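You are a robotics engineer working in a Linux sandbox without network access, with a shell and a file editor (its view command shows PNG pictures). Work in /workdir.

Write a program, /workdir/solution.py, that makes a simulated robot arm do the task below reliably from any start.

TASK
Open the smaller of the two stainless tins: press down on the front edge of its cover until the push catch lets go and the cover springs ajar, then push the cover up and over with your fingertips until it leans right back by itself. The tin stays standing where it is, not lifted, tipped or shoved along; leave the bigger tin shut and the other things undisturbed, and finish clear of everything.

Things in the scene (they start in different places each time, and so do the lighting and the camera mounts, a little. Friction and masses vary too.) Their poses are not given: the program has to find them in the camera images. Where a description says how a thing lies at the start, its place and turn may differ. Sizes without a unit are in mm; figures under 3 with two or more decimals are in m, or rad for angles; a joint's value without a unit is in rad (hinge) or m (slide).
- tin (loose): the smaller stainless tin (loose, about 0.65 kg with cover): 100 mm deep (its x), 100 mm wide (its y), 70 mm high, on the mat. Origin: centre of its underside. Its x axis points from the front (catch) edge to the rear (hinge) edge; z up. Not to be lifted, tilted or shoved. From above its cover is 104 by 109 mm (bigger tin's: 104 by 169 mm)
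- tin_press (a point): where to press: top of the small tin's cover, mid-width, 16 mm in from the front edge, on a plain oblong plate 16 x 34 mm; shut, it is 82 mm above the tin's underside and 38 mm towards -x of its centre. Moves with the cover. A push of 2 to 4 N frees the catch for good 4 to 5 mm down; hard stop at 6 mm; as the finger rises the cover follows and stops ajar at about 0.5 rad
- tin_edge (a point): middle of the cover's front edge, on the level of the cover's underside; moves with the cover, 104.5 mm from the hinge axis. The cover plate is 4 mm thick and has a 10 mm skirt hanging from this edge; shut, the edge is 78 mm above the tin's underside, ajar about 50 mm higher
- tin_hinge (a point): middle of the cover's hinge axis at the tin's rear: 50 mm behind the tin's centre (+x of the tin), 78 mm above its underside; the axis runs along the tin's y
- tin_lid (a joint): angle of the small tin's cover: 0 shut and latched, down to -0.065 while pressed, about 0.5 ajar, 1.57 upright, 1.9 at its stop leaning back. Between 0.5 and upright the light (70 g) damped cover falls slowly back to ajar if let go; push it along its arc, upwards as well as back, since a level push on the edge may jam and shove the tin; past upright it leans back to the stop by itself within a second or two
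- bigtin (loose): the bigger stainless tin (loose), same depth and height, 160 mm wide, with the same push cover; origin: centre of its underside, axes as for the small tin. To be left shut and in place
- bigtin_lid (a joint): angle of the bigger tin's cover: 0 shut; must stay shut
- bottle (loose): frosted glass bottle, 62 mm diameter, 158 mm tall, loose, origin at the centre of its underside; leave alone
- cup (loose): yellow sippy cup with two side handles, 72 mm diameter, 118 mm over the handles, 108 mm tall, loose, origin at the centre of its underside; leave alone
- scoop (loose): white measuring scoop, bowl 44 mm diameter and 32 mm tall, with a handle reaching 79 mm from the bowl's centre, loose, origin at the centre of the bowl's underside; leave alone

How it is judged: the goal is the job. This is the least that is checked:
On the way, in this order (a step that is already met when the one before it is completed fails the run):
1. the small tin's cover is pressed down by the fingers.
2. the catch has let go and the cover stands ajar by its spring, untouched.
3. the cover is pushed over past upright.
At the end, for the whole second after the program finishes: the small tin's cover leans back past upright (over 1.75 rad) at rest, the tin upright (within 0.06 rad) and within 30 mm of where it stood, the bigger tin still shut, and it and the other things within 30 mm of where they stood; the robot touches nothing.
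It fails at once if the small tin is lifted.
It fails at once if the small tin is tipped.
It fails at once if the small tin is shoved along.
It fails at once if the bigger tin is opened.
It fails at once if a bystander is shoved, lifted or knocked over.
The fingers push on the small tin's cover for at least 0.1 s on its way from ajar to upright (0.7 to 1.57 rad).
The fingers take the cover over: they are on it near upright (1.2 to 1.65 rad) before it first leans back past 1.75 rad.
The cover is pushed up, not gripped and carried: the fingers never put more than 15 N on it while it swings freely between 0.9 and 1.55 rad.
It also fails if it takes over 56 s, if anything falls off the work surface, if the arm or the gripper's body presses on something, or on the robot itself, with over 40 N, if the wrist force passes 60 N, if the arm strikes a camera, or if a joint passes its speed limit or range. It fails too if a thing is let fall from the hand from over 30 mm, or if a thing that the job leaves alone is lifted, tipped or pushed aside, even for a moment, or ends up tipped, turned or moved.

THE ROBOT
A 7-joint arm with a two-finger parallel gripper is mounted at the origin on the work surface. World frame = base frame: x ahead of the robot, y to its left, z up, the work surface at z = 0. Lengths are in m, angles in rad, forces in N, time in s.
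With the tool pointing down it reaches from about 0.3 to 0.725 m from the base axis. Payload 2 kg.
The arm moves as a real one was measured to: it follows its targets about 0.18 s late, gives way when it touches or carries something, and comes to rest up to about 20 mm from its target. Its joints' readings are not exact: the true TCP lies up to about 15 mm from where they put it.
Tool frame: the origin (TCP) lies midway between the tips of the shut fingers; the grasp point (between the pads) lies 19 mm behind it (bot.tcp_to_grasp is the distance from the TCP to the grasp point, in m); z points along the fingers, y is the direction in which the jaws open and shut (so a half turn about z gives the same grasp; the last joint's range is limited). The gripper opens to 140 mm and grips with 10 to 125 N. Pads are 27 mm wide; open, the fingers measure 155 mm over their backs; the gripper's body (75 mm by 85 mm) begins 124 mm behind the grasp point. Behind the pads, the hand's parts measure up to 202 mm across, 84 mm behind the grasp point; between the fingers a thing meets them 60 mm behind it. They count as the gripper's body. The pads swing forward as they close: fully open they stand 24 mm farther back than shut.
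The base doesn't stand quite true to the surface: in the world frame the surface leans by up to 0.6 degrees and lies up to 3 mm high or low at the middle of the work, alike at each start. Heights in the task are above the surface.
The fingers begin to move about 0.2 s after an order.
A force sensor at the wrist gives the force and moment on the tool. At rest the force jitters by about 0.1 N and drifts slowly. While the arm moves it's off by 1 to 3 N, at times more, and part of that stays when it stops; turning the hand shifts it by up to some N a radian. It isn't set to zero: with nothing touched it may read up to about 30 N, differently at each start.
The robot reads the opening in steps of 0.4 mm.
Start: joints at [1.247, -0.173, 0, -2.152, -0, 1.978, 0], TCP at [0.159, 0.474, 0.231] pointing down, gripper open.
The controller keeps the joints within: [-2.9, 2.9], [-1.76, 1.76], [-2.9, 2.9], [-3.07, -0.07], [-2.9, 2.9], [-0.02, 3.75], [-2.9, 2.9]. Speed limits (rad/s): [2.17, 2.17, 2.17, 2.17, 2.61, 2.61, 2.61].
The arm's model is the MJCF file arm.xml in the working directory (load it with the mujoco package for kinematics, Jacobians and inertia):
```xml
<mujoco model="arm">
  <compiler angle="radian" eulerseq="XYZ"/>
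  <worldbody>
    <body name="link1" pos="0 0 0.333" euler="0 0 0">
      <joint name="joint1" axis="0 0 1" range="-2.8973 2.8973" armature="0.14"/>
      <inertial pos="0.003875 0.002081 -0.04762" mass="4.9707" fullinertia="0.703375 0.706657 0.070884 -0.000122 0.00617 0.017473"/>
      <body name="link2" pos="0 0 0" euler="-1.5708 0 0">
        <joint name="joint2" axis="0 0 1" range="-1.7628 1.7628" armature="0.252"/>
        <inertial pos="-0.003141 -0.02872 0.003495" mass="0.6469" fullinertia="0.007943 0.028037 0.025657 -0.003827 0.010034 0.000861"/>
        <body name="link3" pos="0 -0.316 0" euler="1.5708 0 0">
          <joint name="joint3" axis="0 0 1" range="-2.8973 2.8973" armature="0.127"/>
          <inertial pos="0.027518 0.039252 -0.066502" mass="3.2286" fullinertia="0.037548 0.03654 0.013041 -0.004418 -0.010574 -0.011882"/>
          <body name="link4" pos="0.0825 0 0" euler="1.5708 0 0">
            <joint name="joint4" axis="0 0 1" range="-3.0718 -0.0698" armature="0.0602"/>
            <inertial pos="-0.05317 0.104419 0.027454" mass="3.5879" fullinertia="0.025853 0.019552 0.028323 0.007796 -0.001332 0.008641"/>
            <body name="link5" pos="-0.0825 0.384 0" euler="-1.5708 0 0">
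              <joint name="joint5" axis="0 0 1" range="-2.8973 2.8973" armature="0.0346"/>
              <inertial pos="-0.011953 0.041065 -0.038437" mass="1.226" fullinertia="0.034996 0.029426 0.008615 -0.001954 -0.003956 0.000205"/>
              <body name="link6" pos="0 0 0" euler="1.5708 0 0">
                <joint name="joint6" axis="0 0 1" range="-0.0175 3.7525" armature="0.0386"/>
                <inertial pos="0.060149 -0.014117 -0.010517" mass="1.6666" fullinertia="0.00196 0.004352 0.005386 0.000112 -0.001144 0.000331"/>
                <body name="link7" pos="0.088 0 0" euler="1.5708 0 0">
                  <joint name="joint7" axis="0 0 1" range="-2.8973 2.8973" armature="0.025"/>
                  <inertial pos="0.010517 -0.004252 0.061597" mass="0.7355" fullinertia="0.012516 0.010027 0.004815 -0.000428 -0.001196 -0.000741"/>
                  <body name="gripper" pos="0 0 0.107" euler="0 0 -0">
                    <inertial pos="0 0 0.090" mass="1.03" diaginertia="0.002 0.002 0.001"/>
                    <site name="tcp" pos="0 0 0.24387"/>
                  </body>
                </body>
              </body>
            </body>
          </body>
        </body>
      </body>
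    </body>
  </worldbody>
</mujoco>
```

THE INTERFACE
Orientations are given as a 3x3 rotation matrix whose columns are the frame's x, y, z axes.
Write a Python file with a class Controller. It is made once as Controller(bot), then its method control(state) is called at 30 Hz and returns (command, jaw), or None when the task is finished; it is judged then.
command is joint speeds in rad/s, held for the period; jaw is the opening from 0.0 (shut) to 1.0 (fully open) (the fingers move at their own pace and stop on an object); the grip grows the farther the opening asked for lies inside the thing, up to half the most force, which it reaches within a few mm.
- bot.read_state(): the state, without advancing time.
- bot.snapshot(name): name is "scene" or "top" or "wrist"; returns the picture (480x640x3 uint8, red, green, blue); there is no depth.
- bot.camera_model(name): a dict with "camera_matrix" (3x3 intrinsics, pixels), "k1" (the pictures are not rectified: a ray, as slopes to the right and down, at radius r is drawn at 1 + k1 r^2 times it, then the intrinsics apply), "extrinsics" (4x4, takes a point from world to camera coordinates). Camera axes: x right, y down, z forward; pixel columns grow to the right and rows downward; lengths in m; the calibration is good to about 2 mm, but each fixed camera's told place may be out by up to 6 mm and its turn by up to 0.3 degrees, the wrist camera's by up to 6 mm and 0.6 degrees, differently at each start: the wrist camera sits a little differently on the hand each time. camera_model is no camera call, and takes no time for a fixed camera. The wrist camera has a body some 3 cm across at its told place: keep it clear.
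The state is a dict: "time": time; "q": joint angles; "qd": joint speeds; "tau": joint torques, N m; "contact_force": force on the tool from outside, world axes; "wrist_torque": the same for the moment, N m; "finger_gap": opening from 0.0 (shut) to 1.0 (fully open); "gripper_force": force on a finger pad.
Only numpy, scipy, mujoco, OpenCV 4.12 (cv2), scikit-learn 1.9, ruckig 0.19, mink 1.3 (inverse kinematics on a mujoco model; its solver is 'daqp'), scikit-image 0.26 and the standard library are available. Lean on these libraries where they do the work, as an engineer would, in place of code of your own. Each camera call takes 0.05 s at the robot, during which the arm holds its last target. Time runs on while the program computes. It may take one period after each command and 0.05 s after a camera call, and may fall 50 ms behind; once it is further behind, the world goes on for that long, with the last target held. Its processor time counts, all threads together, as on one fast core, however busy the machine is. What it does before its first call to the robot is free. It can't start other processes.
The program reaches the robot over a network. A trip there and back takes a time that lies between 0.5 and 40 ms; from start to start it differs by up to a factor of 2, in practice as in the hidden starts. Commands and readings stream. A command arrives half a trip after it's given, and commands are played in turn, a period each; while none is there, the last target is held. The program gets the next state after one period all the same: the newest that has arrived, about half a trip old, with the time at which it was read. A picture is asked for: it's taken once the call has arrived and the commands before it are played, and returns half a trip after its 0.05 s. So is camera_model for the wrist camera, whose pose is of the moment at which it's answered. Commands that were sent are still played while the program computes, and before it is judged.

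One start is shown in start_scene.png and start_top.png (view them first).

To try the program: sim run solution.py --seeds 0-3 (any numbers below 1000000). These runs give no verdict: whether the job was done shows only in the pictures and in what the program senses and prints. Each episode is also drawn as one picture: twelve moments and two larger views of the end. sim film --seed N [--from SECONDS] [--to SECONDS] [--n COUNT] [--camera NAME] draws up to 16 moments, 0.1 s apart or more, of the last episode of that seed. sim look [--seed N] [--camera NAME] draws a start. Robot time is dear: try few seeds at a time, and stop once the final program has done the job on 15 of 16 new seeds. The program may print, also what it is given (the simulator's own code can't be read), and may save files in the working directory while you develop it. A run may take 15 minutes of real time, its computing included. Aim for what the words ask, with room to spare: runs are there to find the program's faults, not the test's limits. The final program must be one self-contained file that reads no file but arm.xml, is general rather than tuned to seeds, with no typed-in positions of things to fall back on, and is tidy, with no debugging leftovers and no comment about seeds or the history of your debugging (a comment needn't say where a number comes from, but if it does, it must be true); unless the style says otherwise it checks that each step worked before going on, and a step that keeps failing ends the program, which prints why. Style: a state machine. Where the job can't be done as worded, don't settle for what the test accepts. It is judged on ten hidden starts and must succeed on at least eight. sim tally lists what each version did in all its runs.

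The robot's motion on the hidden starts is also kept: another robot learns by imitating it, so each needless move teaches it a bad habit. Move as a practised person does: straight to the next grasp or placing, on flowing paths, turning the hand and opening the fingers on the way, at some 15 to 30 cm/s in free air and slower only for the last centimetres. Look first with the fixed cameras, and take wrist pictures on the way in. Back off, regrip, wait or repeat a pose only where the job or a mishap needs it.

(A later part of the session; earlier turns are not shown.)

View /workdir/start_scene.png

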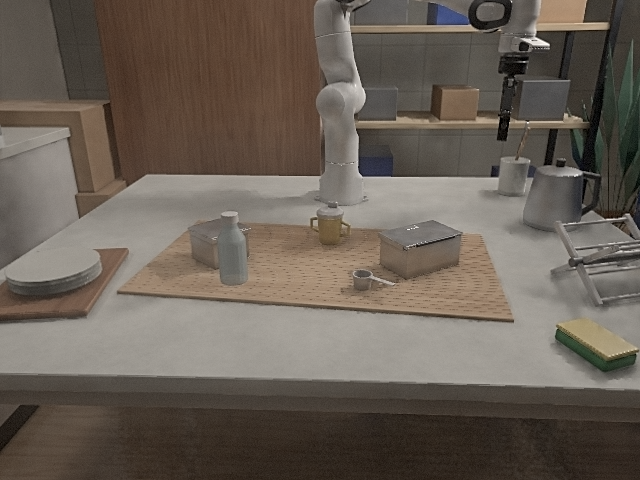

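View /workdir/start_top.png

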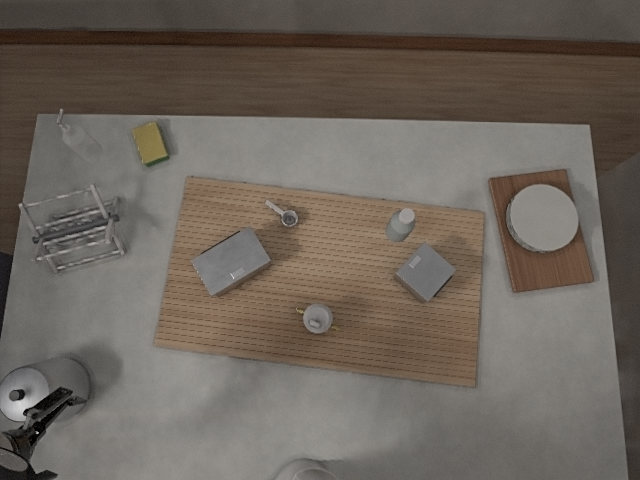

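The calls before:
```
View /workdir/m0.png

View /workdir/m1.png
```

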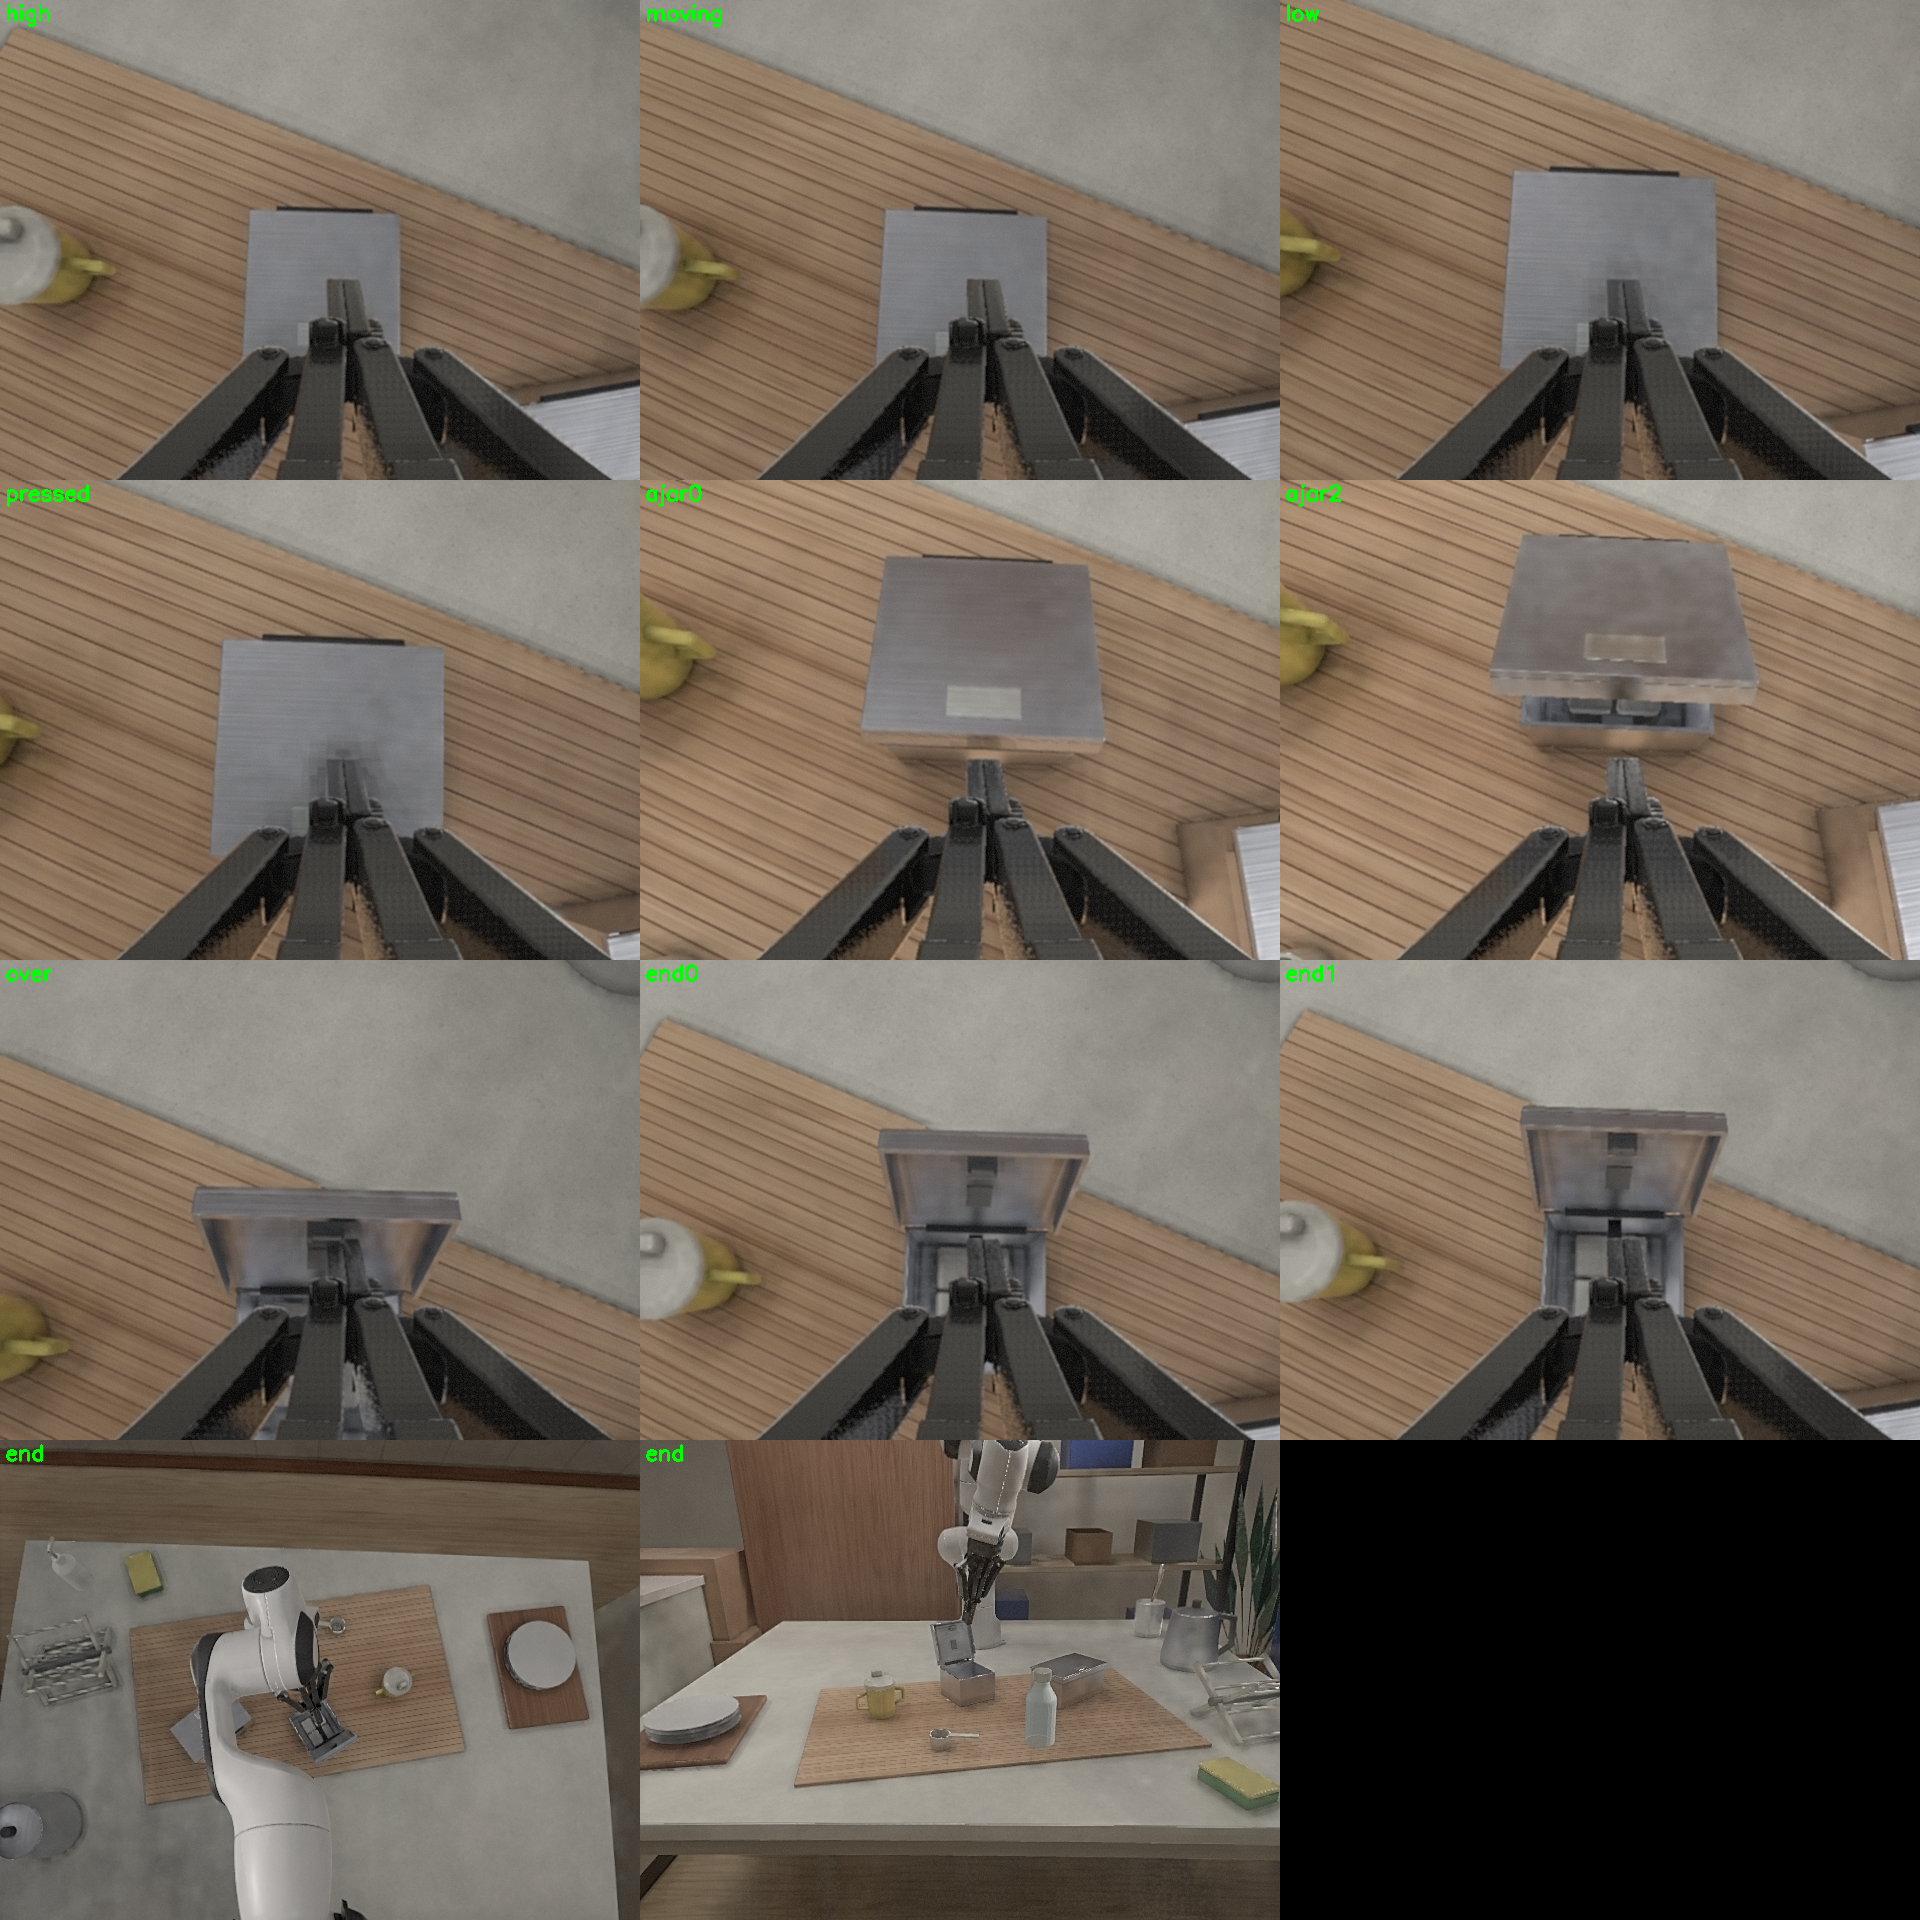

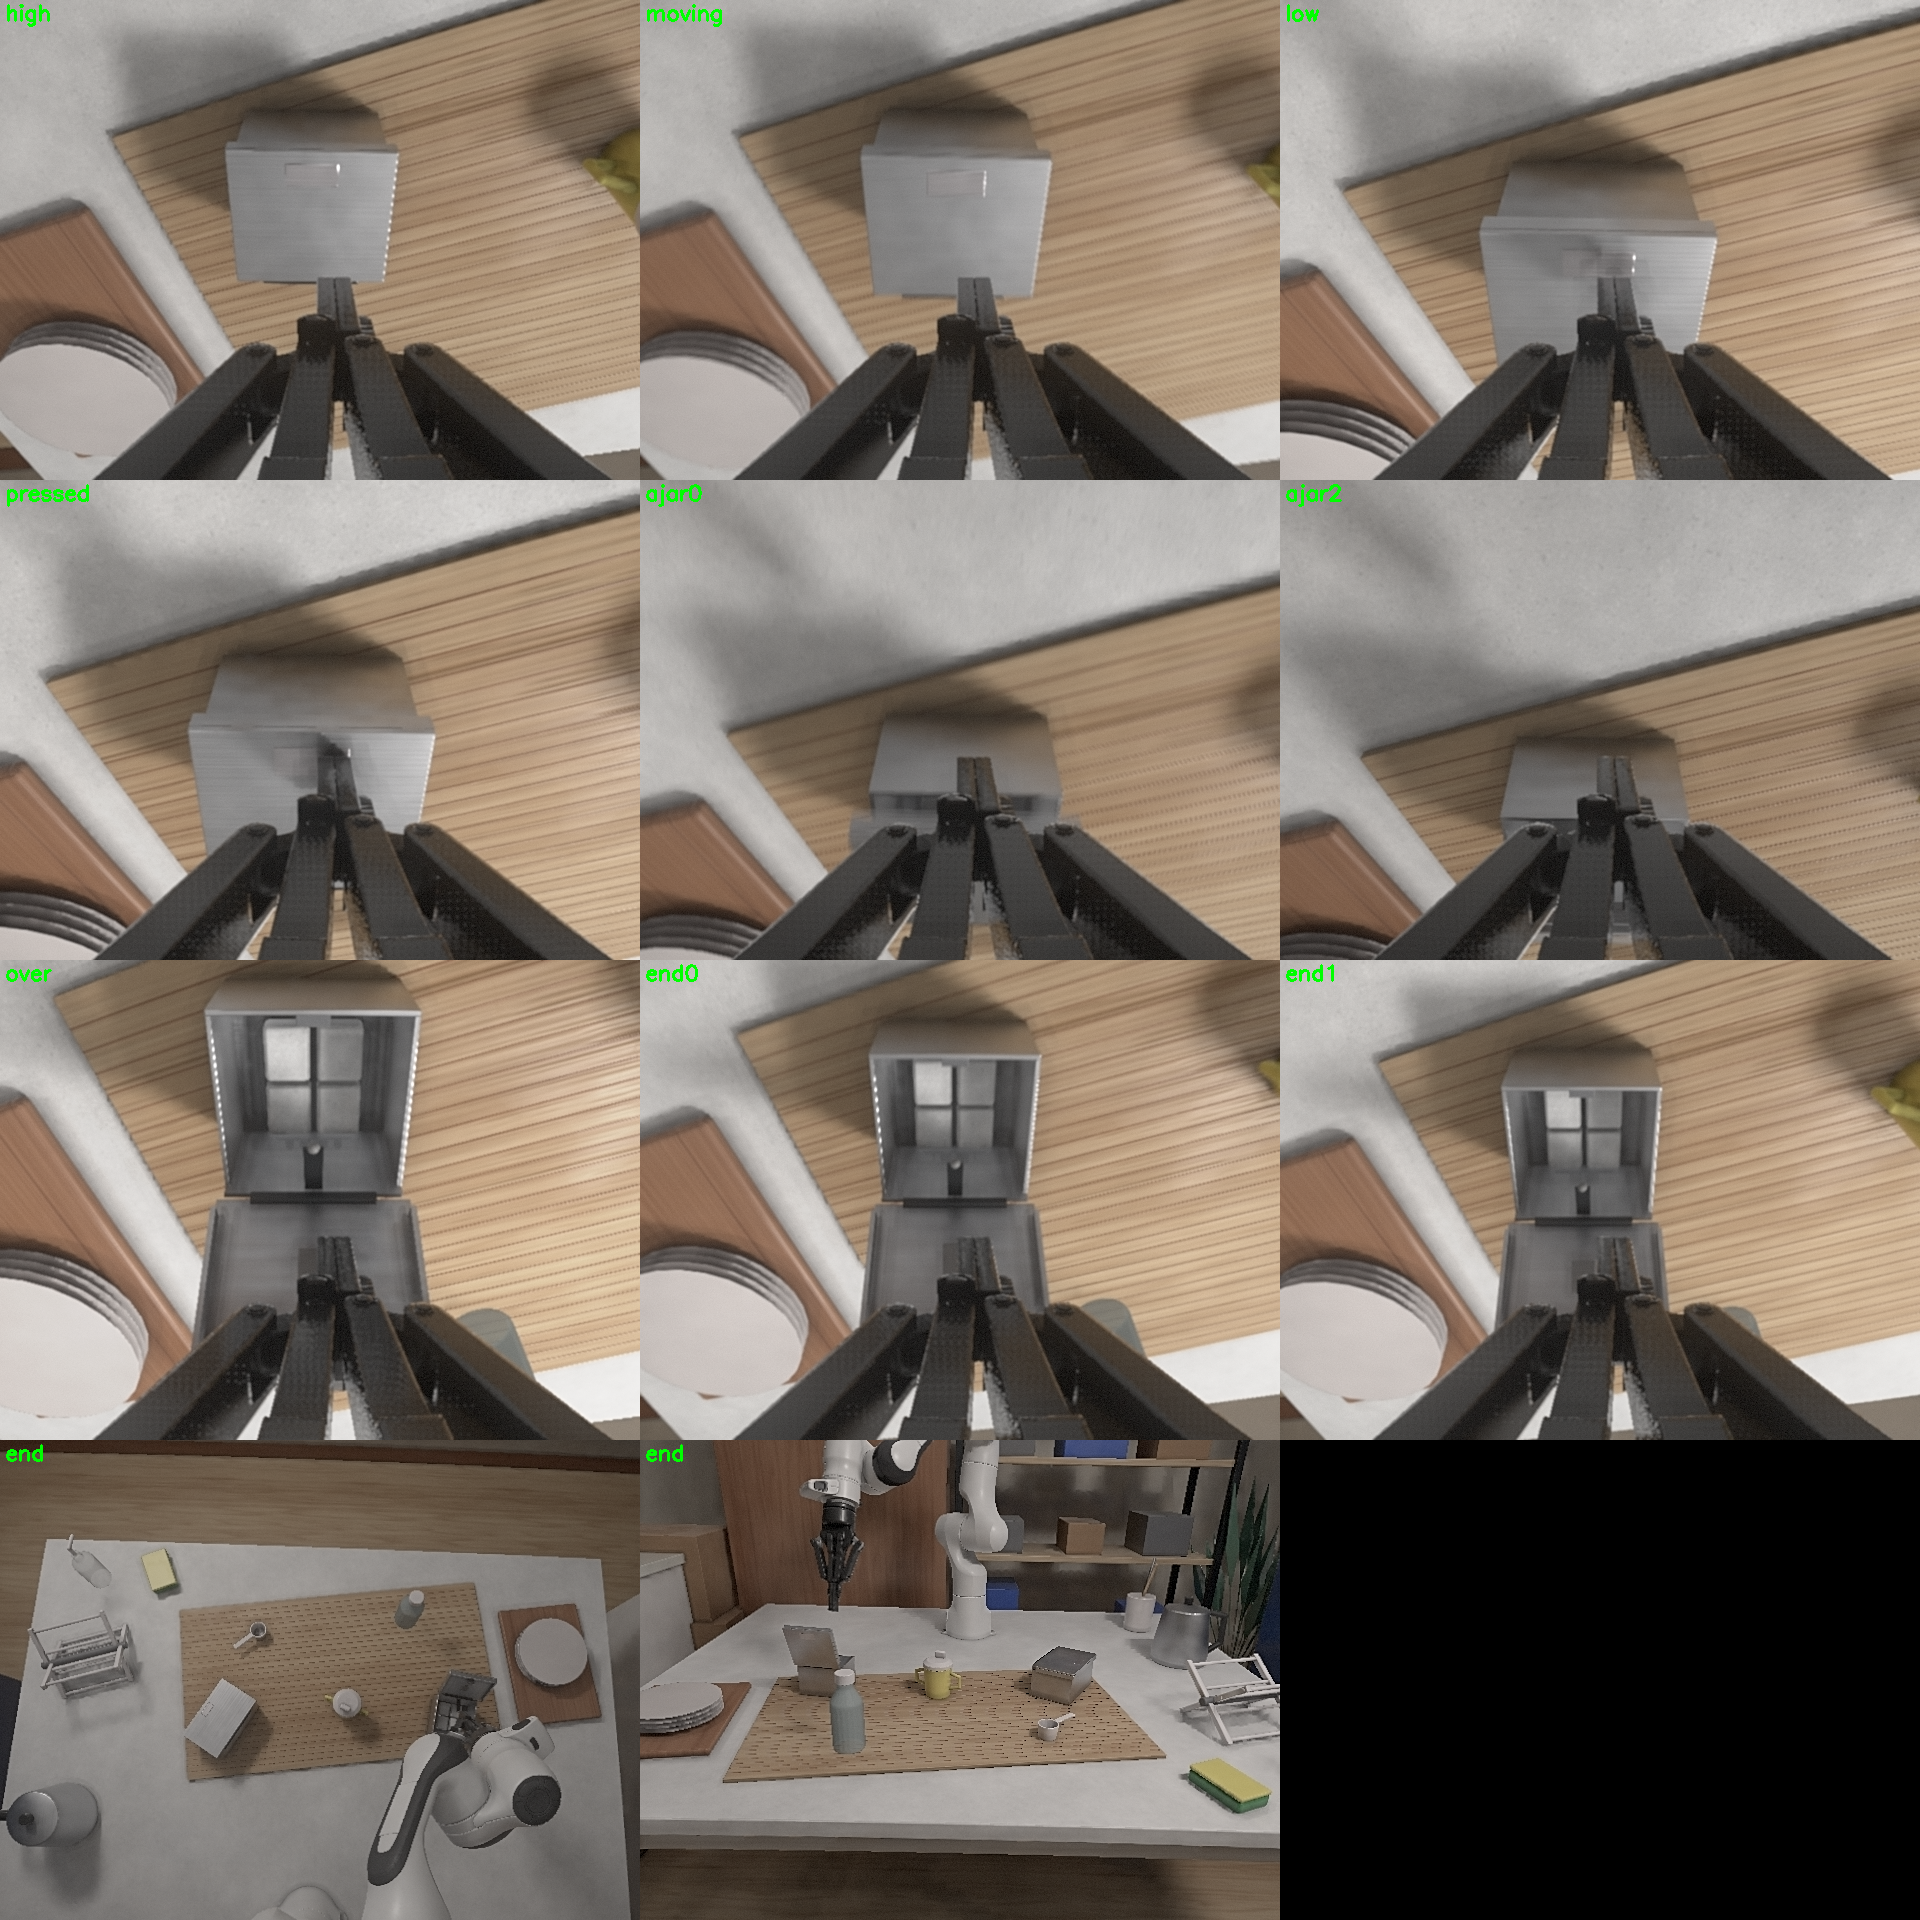

